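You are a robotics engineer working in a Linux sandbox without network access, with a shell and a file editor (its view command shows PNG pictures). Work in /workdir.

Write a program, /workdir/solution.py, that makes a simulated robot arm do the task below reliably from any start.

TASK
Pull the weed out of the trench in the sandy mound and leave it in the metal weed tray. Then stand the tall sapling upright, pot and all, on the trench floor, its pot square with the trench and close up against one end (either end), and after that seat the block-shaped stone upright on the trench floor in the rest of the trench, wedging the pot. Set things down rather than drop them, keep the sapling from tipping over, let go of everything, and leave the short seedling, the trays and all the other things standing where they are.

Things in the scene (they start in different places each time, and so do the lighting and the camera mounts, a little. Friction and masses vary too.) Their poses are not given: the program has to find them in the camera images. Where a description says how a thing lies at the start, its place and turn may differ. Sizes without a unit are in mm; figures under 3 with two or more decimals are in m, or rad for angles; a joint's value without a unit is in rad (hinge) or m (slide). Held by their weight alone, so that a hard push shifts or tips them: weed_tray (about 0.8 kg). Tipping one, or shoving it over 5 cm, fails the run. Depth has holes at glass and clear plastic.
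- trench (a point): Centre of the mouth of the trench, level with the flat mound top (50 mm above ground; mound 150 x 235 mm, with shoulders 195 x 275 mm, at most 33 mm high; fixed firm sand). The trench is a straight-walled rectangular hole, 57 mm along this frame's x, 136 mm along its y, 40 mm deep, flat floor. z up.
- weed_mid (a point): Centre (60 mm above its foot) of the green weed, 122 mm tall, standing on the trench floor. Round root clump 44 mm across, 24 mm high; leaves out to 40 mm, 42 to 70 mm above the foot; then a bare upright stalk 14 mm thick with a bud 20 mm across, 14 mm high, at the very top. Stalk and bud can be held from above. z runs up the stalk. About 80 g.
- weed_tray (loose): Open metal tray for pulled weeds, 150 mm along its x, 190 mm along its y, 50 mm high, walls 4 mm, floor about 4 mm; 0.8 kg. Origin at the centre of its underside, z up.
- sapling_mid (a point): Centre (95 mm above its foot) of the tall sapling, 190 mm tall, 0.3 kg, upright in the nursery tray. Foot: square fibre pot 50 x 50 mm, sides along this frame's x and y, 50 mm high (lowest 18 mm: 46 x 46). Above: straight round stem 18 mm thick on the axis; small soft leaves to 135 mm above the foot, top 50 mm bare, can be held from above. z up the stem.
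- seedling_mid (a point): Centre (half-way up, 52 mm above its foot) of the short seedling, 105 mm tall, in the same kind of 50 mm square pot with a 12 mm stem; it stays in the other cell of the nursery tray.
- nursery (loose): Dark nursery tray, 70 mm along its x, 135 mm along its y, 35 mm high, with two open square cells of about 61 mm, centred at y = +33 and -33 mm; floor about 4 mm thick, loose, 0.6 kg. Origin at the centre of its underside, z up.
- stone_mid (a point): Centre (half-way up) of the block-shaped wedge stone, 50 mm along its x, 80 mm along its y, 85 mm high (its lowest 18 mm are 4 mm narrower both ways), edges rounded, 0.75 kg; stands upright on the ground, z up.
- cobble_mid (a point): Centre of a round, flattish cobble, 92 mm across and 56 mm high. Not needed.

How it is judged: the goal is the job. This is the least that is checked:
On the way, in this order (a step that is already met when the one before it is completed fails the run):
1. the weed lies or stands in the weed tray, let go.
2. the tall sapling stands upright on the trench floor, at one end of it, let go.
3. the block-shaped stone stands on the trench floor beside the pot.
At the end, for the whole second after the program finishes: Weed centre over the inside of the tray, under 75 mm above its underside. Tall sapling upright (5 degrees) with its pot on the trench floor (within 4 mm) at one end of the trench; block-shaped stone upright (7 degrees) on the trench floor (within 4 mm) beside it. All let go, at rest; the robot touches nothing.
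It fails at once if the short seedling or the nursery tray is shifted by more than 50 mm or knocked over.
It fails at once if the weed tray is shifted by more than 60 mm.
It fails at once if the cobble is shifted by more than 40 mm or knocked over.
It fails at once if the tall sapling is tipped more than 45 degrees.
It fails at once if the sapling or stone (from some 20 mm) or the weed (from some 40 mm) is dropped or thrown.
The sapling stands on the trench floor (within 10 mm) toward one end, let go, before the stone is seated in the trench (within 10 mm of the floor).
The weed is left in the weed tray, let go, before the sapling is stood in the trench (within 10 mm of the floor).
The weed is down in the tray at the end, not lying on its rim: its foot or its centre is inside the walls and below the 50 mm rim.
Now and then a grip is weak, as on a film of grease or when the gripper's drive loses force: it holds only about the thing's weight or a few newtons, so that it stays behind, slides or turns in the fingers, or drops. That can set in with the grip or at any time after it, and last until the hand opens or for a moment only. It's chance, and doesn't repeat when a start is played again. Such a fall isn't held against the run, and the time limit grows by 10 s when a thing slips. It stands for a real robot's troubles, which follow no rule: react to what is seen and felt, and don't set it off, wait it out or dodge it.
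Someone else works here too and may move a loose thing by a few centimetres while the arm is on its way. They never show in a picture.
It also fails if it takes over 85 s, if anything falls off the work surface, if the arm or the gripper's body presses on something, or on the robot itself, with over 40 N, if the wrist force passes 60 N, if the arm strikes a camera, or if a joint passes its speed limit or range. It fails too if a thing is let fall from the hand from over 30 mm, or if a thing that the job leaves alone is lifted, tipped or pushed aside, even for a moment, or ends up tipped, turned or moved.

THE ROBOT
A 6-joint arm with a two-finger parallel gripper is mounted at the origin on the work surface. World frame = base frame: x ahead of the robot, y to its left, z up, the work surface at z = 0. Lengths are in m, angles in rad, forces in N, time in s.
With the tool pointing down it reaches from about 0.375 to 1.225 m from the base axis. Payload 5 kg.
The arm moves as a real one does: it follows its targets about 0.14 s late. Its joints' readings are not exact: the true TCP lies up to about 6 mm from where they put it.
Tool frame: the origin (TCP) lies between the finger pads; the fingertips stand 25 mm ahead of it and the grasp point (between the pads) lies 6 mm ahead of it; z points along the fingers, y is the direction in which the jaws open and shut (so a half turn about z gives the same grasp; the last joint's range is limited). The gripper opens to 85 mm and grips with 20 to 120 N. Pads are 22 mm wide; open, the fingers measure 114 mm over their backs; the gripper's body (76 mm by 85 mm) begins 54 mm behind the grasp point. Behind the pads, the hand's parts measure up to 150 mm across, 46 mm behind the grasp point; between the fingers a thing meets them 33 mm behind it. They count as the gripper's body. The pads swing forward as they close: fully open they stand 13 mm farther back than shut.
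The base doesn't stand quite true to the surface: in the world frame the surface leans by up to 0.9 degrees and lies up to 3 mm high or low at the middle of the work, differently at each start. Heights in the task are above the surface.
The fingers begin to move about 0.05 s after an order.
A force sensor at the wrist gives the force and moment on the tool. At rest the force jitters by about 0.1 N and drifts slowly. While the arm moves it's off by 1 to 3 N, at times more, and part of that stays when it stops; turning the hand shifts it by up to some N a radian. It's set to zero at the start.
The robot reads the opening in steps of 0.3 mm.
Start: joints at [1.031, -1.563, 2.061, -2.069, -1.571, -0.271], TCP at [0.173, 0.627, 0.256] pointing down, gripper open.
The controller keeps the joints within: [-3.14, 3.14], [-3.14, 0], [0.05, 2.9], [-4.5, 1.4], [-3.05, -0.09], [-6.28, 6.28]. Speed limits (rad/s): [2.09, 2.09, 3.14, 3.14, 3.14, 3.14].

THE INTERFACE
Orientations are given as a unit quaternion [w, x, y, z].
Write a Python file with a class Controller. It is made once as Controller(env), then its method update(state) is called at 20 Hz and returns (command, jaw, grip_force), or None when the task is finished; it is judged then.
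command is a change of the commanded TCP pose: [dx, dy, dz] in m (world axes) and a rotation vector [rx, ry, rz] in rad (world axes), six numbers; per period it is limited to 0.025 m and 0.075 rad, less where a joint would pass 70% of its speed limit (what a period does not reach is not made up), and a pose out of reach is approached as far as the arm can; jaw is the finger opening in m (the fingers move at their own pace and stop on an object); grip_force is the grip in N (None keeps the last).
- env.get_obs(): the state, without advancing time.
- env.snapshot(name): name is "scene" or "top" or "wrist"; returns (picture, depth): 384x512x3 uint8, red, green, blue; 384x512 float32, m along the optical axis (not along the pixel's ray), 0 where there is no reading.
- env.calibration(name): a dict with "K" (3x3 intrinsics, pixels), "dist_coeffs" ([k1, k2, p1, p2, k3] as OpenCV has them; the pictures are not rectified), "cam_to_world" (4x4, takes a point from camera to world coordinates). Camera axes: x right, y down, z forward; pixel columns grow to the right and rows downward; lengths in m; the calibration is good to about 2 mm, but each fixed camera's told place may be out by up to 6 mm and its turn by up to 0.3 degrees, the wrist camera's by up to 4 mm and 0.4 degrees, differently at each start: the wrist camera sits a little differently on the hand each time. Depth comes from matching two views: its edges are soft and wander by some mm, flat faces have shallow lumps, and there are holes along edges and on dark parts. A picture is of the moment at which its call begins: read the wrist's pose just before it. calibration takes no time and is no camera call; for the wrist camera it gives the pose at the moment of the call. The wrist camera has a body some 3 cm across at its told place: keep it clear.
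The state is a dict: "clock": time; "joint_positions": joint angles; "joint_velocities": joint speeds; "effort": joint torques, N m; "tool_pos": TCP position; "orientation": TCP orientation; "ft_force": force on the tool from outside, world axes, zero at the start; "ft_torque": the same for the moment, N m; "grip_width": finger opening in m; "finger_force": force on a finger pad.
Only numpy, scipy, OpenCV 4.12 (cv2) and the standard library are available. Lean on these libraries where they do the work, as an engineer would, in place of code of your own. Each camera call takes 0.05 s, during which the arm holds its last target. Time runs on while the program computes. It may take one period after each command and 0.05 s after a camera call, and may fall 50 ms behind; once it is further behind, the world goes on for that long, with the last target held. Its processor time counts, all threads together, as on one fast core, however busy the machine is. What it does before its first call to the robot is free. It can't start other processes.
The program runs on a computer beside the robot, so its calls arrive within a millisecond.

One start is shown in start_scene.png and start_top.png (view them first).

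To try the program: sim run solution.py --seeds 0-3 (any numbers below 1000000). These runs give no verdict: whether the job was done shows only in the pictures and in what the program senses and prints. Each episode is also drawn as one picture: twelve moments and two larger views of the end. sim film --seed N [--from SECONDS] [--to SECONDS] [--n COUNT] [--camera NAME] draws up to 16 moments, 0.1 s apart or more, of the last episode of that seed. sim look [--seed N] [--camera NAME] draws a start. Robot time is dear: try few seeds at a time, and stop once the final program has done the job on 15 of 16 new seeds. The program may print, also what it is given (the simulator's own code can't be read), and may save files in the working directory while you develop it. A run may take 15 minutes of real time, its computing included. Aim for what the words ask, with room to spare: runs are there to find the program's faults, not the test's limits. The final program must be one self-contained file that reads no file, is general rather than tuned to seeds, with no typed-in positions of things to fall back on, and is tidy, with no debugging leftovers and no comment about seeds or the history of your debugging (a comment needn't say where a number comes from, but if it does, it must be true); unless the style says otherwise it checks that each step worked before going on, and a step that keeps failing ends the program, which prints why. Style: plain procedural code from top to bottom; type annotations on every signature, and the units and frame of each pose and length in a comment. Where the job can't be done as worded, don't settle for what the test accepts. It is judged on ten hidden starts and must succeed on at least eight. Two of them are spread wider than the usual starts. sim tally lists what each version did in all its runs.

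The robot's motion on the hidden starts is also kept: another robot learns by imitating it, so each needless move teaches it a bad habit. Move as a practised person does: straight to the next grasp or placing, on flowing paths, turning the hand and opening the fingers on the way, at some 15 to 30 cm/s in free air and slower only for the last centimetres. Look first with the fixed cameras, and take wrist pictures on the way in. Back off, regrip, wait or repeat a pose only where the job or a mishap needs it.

View /workdir/start_scene.png

View /workdir/start_top.png

```bash
cd /workdir; ls -la; sim --help; sim run --help; sim film --help; sim look --help; nproc; python3 -c "import numpy,scipy,cv2,sys;print(numpy.__version__,scipy.__version__,cv2.__version__,sys.version)"; python3 -c "import matplotlib"
```

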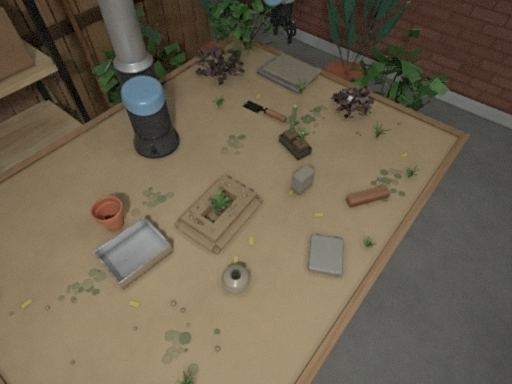

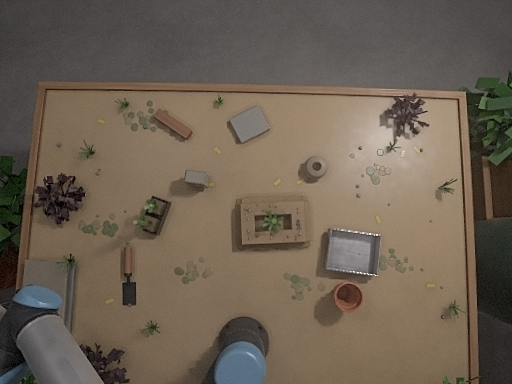

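```text
total 544
drwxr-xr-x  3 agent agent   4096 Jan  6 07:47 .
drwxr-xr-x 23 root  root    4096 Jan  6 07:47 ..
drwxr-xr-x  2 agent agent   4096 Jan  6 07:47 pics
-rw-r--r--  1 agent agent 273138 Jan  1  1970 start_scene.png
-rw-r--r--  1 agent agent 269788 Jan  1  1970 start_top.png
usage: sim [-h] {run,look,film,tally} ...

positional arguments:
  {run,look,film,tally}

options:
  -h, --help            show this help message and exit
usage: sim run [-h] [--seeds SEEDS] [--film] program

positional arguments:
  program

options:
  -h, --help     show this help message and exit
  --seeds SEEDS
  --film
usage: sim film [-h] [--seed SEED] [--from START] [--to STOP] [--n N]
                [--camera CAMERA]

options:
  -h, --help       show this help message and exit
  --seed SEED
  --from START
  --to STOP
  --n N
  --camera CAMERA
usage: sim look [-h] [--seed SEED] [--camera CAMERA]

options:
  -h, --help       show this help message and exit
  --seed SEED
  --camera CAMERA
4
2.3.5 1.16.1 4.12.0 3.13.15 (main, Aug  5 2026, 12:25:43) [GCC 15.3.0]
Traceback (most recent call last):
  File "<string>", line 1, in <module>
    import matplotlib
ModuleNotFoundError: No module named 'matplotlib'
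```

```bash
cd /workdir; mkdir -p data; cat > cap.py <<'E'
import numpy as np, pickle, time, os
class Controller:
    def __init__(s, env):
        s.env=env
        d={'obs':env.get_obs()}
        for n in ('top','scene','wrist'):
            d[n]=(env.calibration(n),)+tuple(env.snapshot(n))
        d['top2']=(env.calibration('top'),)+tuple(env.snapshot('top'))
        k=len([f for f in os.listdir('data') if f.startswith('s')])
        pickle.dump(d,open(f'data/s{k}.pkl','wb'))
        if k==0:
            print(d['obs'])
            for n in ('top','scene','wrist'): print(n,d[n][0])
    def update(s,st): return None
E
time sim run cap.py --seeds 0-7; ls data pics
```

```text
seed 0: ran (1.5 s)
  peaks (forces smoothed over 0.04 s; joint_speed as a share of its limit): {'wrist_N': 0.04, 'joint_speed': 0.0}
seed 1: ran (1.5 s)
  peaks (forces smoothed over 0.04 s; joint_speed as a share of its limit): {'wrist_N': 0.03, 'joint_speed': 0.0}
seed 2: ran (1.5 s)
  peaks (forces smoothed over 0.04 s; joint_speed as a share of its limit): {'wrist_N': 0.05, 'joint_speed': 0.0}
seed 3: ran (1.5 s)
  peaks (forces smoothed over 0.04 s; joint_speed as a share of its limit): {'wrist_N': 0.02, 'joint_speed': 0.0}
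  printed:
    {'clock': 0.0, 'joint_positions': array([ 1.03101727, -1.56329007,  2.06119449, -2.06879653, -1.5707483 ,
           -0.27100061]), 'joint_velocities': array([-0.00145757,  0.00174894,  0.0006977 ,  0.00113955, -0.00084546,
           -0.00195748]), 'effort': array([ 8.13261986e-01, -4.28697876e+01, -4.12633315e+01, -4.09967147e+00,
            2.93880833e-02, -1.37526686e-03]), 'tool_pos': array([0.17261211, 0.62668634, 0.25634294]), 'orientation': array([-4.00629398e-05,  7.95472795e-01,  6.05989299e-01,  3.55647360e-05]), 'ft_force': array([0., 0., 0.]), 'ft_torque': array([-0.00478909,  0.0007501 ,  0.00365085]), 'finger_force': 0.0, 'grip_width': 0.085544}
    top {'K': array([[316.56813818,   0.        , 255.37941147],
           [  0.        , 316.56813818, 194.23084166],
           [  0.        ,   0.        ,   1.        ]]), 'dist_coeffs': array([-0.04106127,  0.        ,  0.        ,  0.        ,  0.        ]), 'cam_to_world': array([[ 0.01500888, -0.99547449,  0.09383647,  0.39400959],
           [-0.99984672, -0.01409595,  0.0103842 , -0.05685109],
           [-0.00901449, -0.09397794, -0.99553347,  1.24416226],
           [ 0.        ,  0.        ,  0.        ,  1.        ]])}
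    scene {'K': array([[347.63610006,   0.        , 251.16193271],
           [  0.        , 347.63610006, 195.79238639],
           [  0.        ,   0.        ,   1.        ]]), 'dist_coeffs': array([0.03136679, 0.        , 0.        , 0.        , 0.        ]), 'cam_to_world': array([[ 0.76138497,  0.53405914, -0.36752382,  0.95722199],
           [ 0.64819222, -0.6167743 ,  0.44658292, -0.56444764],
           [ 0.01182244, -0.57824761, -0.81577566,  1.04553304],
           [ 0.        ,  0.        ,  0.        ,  1.        ]])}
    wrist {'K': array([[374.4762692 ,   0.        , 253.68719228],
           [  0.        , 374.4762692 , 189.14380632],
           [  0.        ,   0.        ,   1.        ]]), 'dist_coeffs': array([-0.10901145,  0.        ,  0.        ,  0.        ,  0.        ]), 'cam_to_world': array([[ 9.63862747e-01, -2.54506284e-01, -7.87093182e-02,
             2.02642575e-01],
           [-2.66399329e-01, -9.20771513e-01, -2.84975820e-01,
             6.98896483e-01],
           [ 5.48388561e-05,  2.95645686e-01, -9.55297663e-01,
             3.73630149e-01],
           [ 0.00000000e+00,  0.00000000e+00,  0.00000000e+00,
             1.00000000e+00]])}
seed 4: ran (1.5 s)
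  peaks (forces smoothed over 0.04 s; joint_speed as a share of its limit): {'wrist_N': 0.03, 'joint_speed': 0.0}
seed 5: ran (1.5 s)
  peaks (forces smoothed over 0.04 s; joint_speed as a share of its limit): {'wrist_N': 0.03, 'joint_speed': 0.0}
seed 6: ran (1.5 s)
  peaks (forces smoothed over 0.04 s; joint_speed as a share of its limit): {'wrist_N': 0.03, 'joint_speed': 0.0}
seed 7: ran (1.5 s)
  peaks (forces smoothed over 0.04 s; joint_speed as a share of its limit): {'wrist_N': 0.03, 'joint_speed': 0.0}
8 run
data:
s0.pkl
s1.pkl
s2.pkl
s3.pkl
s4.pkl
s5.pkl
s6.pkl
s7.pkl

pics:

real	0m9.918s
user	0m0.030s
sys	0m0.000s
```

```bash
cd /workdir; cat > viz.py <<'E'
import numpy as np,cv2,pickle,sys
def cloud(cal,dep):
    v,u=np.mgrid[:384,:512]
    p=cv2.undistortPoints(np.stack([u,v],-1).reshape(-1,1,2).astype(np.float32),cal['K'],cal['dist_coeffs']).reshape(384,512,2)
    P=np.dstack([p,np.ones((384,512))])*dep[...,None]
    T=cal['cam_to_world'];return P@T[:3,:3].T+T[:3,3]
def hm(cal,dep,lo=-.02,hi=.13):
    z=cloud(cal,dep)[...,2]
    im=cv2.applyColorMap(np.clip((z-lo)/(hi-lo)*255,0,255).astype(np.uint8),cv2.COLORMAP_TURBO);im[dep==0]=0
    return im
if __name__=='__main__':
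  for g in range(2):
    rows=[]
    for k in range(4*g,4*g+4):
        d=pickle.load(open(f'data/s{k}.pkl','rb'))
        c,im,dep=d['top']
        rows.append(np.hstack([cv2.resize(x[70:340,20:500],None,fx=1.7,fy=1.7) for x in (im[...,::-1],hm(c,dep))]))
    cv2.imwrite(f'pics/o{g}.png',np.vstack(rows))
  d=pickle.load(open(f'data/s0.pkl','rb'))
  cv2.imwrite('pics/o2.png',np.vstack([np.hstack([cv2.resize(x,None,fx=1.7,fy=1.7) for x in (d[n][1][...,::-1],hm(d[n][0],d[n][2]))]) for n in ('scene','wrist')]))
E
python3 viz.py
```

View /workdir/pics/o0.png

View /workdir/pics/o1.png

View /workdir/pics/o2.png

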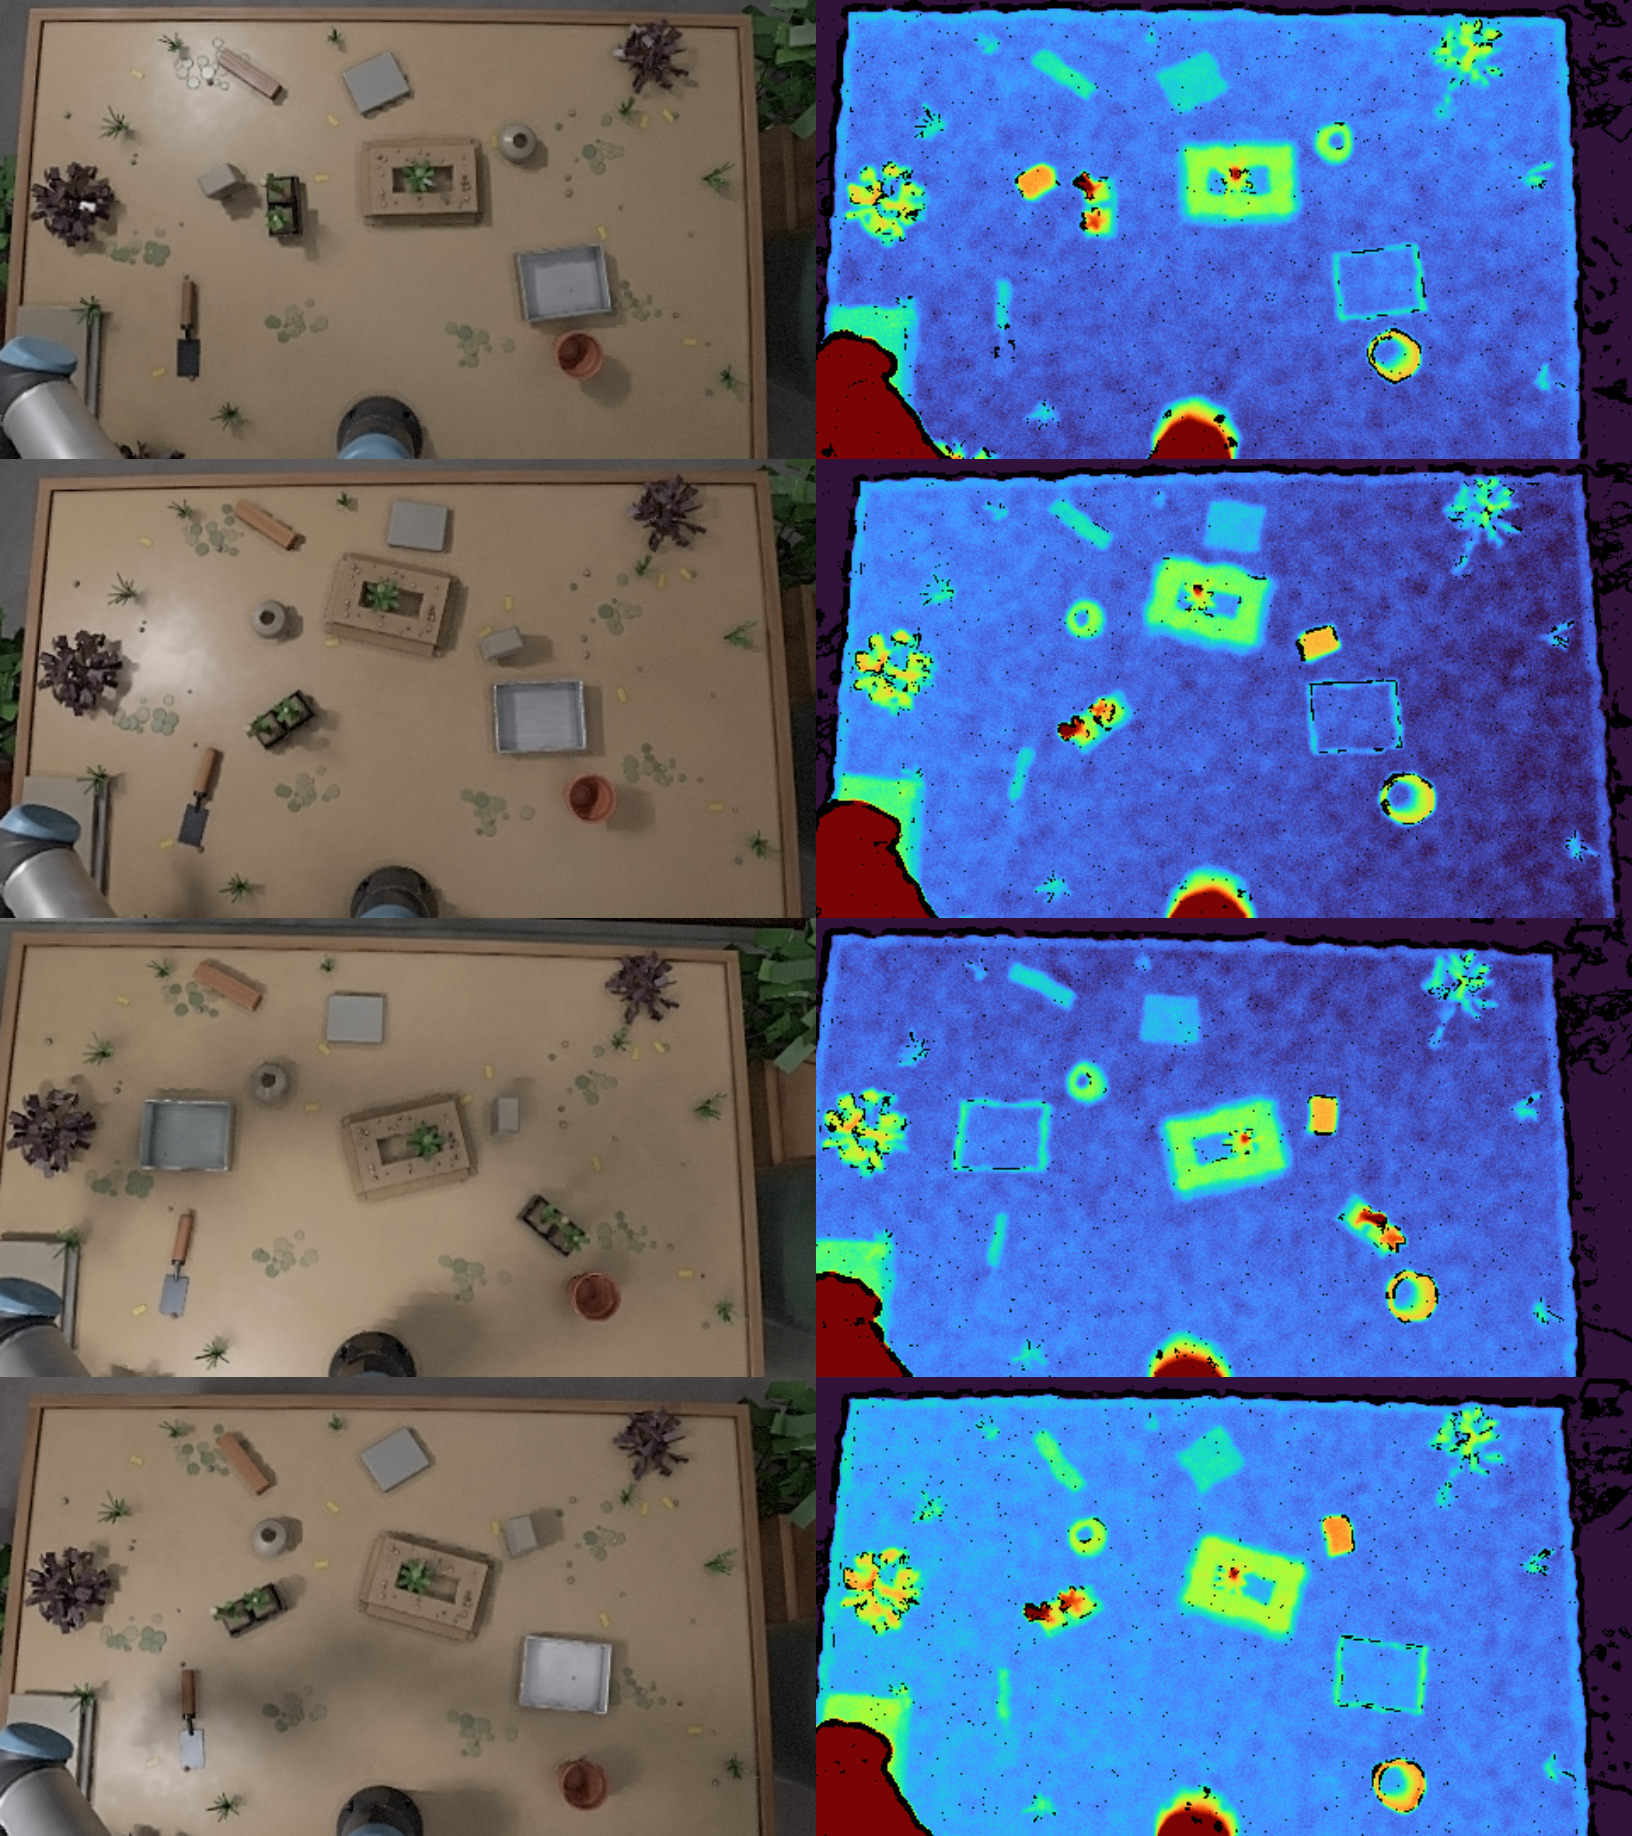

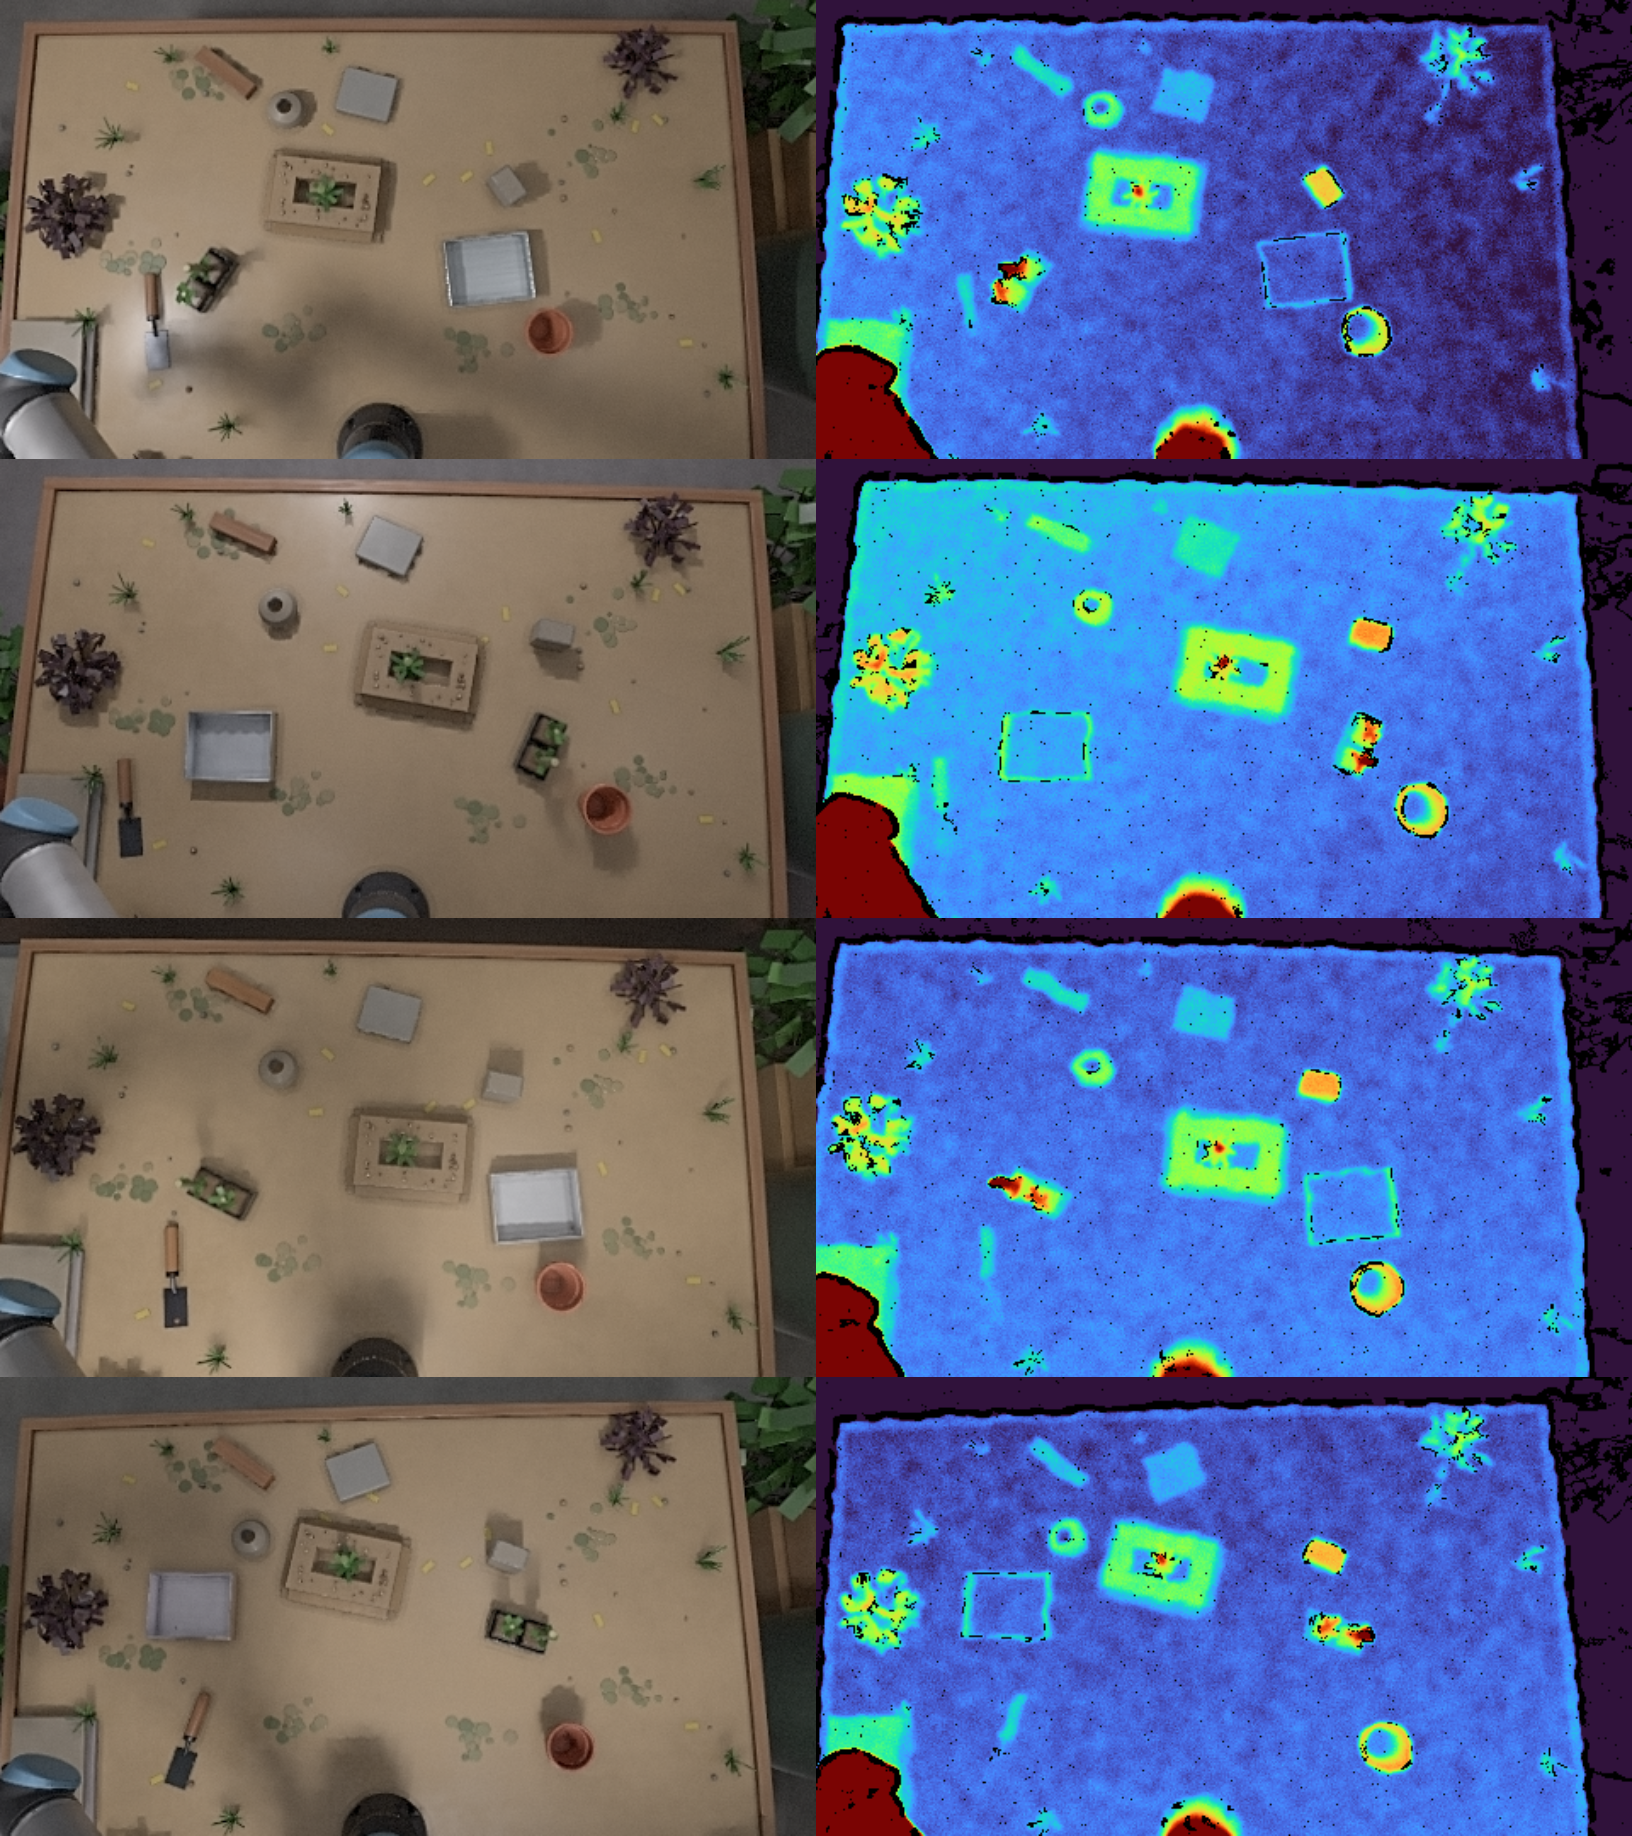

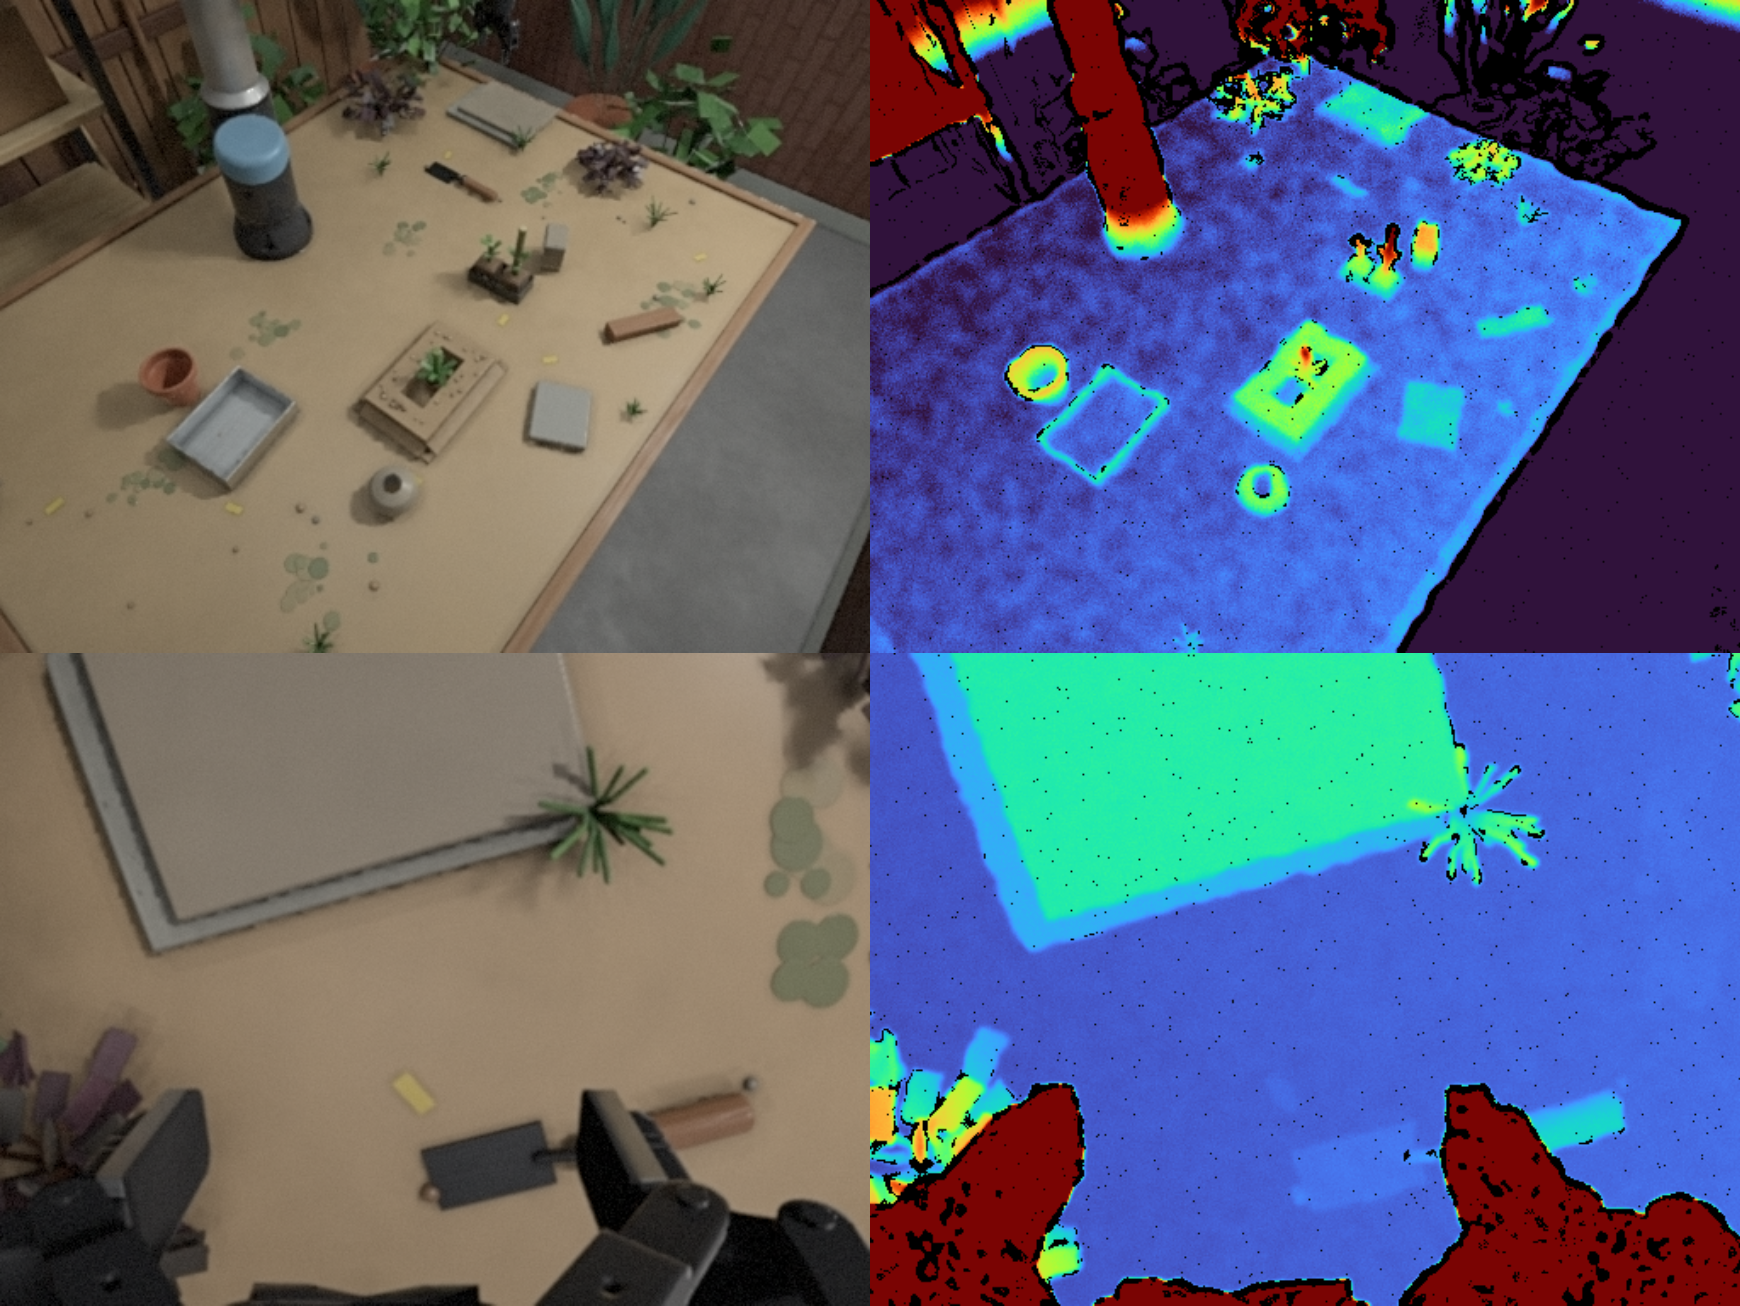

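```bash
cd /workdir; cat > a1.py <<'E'
from viz import *
from scipy.spatial.transform import Rotation as R
np.set_printoptions(precision=4,suppress=True,linewidth=150)
ims=[]
for k in range(8):
    d=pickle.load(open(f'data/s{k}.pkl','rb'));o=d['obs']
    T=np.eye(4);T[:3,:3]=R.from_quat(o['orientation'],scalar_first=True).as_matrix();T[:3,3]=o['tool_pos']
    c,im,dep=d['wrist'];X=np.linalg.inv(T)@c['cam_to_world']
    print(k,X[:3,3],R.from_matrix(X[:3,:3]).as_euler('xyz',degrees=True),c['K'][[0,0,1],[0,2,2]],c['dist_coeffs'][0],o['grip_width'])
    c2=dict(c,cam_to_world=X);P=cloud(c2,dep)
    m=(dep>0)&(P[...,2]<.03)&(P[...,2]>-.012)
    for s in (-1,1):
        q=P[m&(P[...,1]*s>0)]
        print('    ',len(q),np.percentile(q,[2,50,98],axis=0).T.ravel()*1000)
    if k<4:
        z=cv2.applyColorMap(np.clip((P[...,2]+.05)/.08*255,0,255).astype(np.uint8),cv2.COLORMAP_TURBO);z[dep==0]=0
        ims.append(np.hstack([cv2.resize(x[230:],None,fx=2,fy=2) for x in (im[...,::-1],z)]))
    a,b=d['top'][2],d['top2'][2];m=(a>0)&(b>0);print('   top repeat noise',np.std((a-b)[120:280,150:400][m[120:280,150:400]]))
cv2.imwrite('pics/f.png',np.vstack(ims))
E
python3 a1.py
```

View /workdir/pics/f.png

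```text
0 [ 0.0776  0.0098 -0.1173] [-17.2023   0.0043  90.0502] [374.4763 253.6872 189.1438] -0.10901145155347053 0.085544
     1904 [-24.0112   6.329   14.1434 -60.7478 -42.4741 -41.5042 -11.6105  -2.9882  20.4805]
     1471 [-18.8212   8.5519  13.7864  42.7036  44.695   81.3783 -11.7432  -3.8315  21.5079]
   top repeat noise 0.004195893
1 [ 0.0776  0.0098 -0.1173] [-17.1989   0.0007  90.0496] [374.4763 253.6872 189.1438] -0.10901145155347053 0.085544
     1995 [-24.5394   3.7862  10.6932 -64.1873 -42.4969 -41.2597 -11.5877  -2.467   19.804 ]
     1656 [-19.7615   5.3936  10.1837  42.9296  45.1782  74.5152 -11.6598  -2.743   19.9883]
   top repeat noise 0.004168048
2 [ 0.0776  0.0098 -0.1173] [-17.2022   0.0018  90.0487] [374.4763 253.6872 189.1438] -0.10901145155347053 0.085544
     1694 [-22.0113   4.8383  11.7641 -65.995  -45.5289 -44.2786 -11.6291  -3.0951  21.4069]
     1482 [-21.1451   7.505   12.3304  39.7372  41.6801  79.0965 -11.5778  -2.9387  23.6565]
   top repeat noise 0.0041394266
3 [ 0.0776  0.0098 -0.1173] [-17.1994   0.0021  90.0516] [374.4763 253.6872 189.1438] -0.10901145155347053 0.085544
     1835 [-25.6061   3.6026  11.4597 -65.7685 -41.6777 -40.5217 -11.6213  -2.3274  22.0756]
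     1518 [-21.1814   6.2411  11.4637  43.7918  44.9877  71.0216 -11.6793  -3.3261  20.8636]
   top repeat noise 0.0040452187
4 [ 0.0776  0.0098 -0.1173] [-17.2052   0.0017  90.0528] [374.4763 253.6872 189.1438] -0.10901145155347053 0.085544
     2039 [-16.6616   8.963   16.1705 -69.5704 -42.0106 -40.7993 -11.5421  -1.2446  22.5901]
     1721 [-15.3417  10.8713  16.0158  43.5505  44.7897  63.2628 -11.7082  -1.3645  21.447 ]
   top repeat noise 0.00424253
5 [ 0.0776  0.0098 -0.1173] [-17.2043   0.0017  90.0501] [374.4763 253.6872 189.1438] -0.10901145155347053 0.085544
     1818 [-23.5039   5.6193  12.7724 -72.6806 -44.0766 -42.912  -11.6664  -3.2663  21.3598]
     1532 [-22.7472   7.9519  13.0884  41.3453  43.441   74.7414 -11.6772  -2.6514  23.4999]
   top repeat noise 0.0040525226
6 [ 0.0776  0.0097 -0.1173] [-17.2028  -0.001   90.0456] [374.4763 253.6872 189.1438] -0.10901145155347053 0.085544
     1446 [-20.8694   6.714   13.5279 -63.2191 -41.5279 -40.3669 -11.6395  -3.5849  18.636 ]
     1426 [-29.4255   6.608   13.8881  43.7672  44.94    83.1365 -11.6841  -3.3374  22.8601]
   top repeat noise 0.004073911
7 [ 0.0776  0.0098 -0.1173] [-17.1988   0.0032  90.0502] [374.4763 253.6872 189.1438] -0.10901145155347053 0.085544
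     2093 [-21.9571   6.5484  13.9556 -71.2788 -42.7796 -41.6276 -11.6904  -1.6477  22.2231]
     1877 [-20.1439   9.2826  14.2594  42.6671  43.9268  77.1089 -11.6466  -1.2372  22.1168]
   top repeat noise 0.0042719687
```

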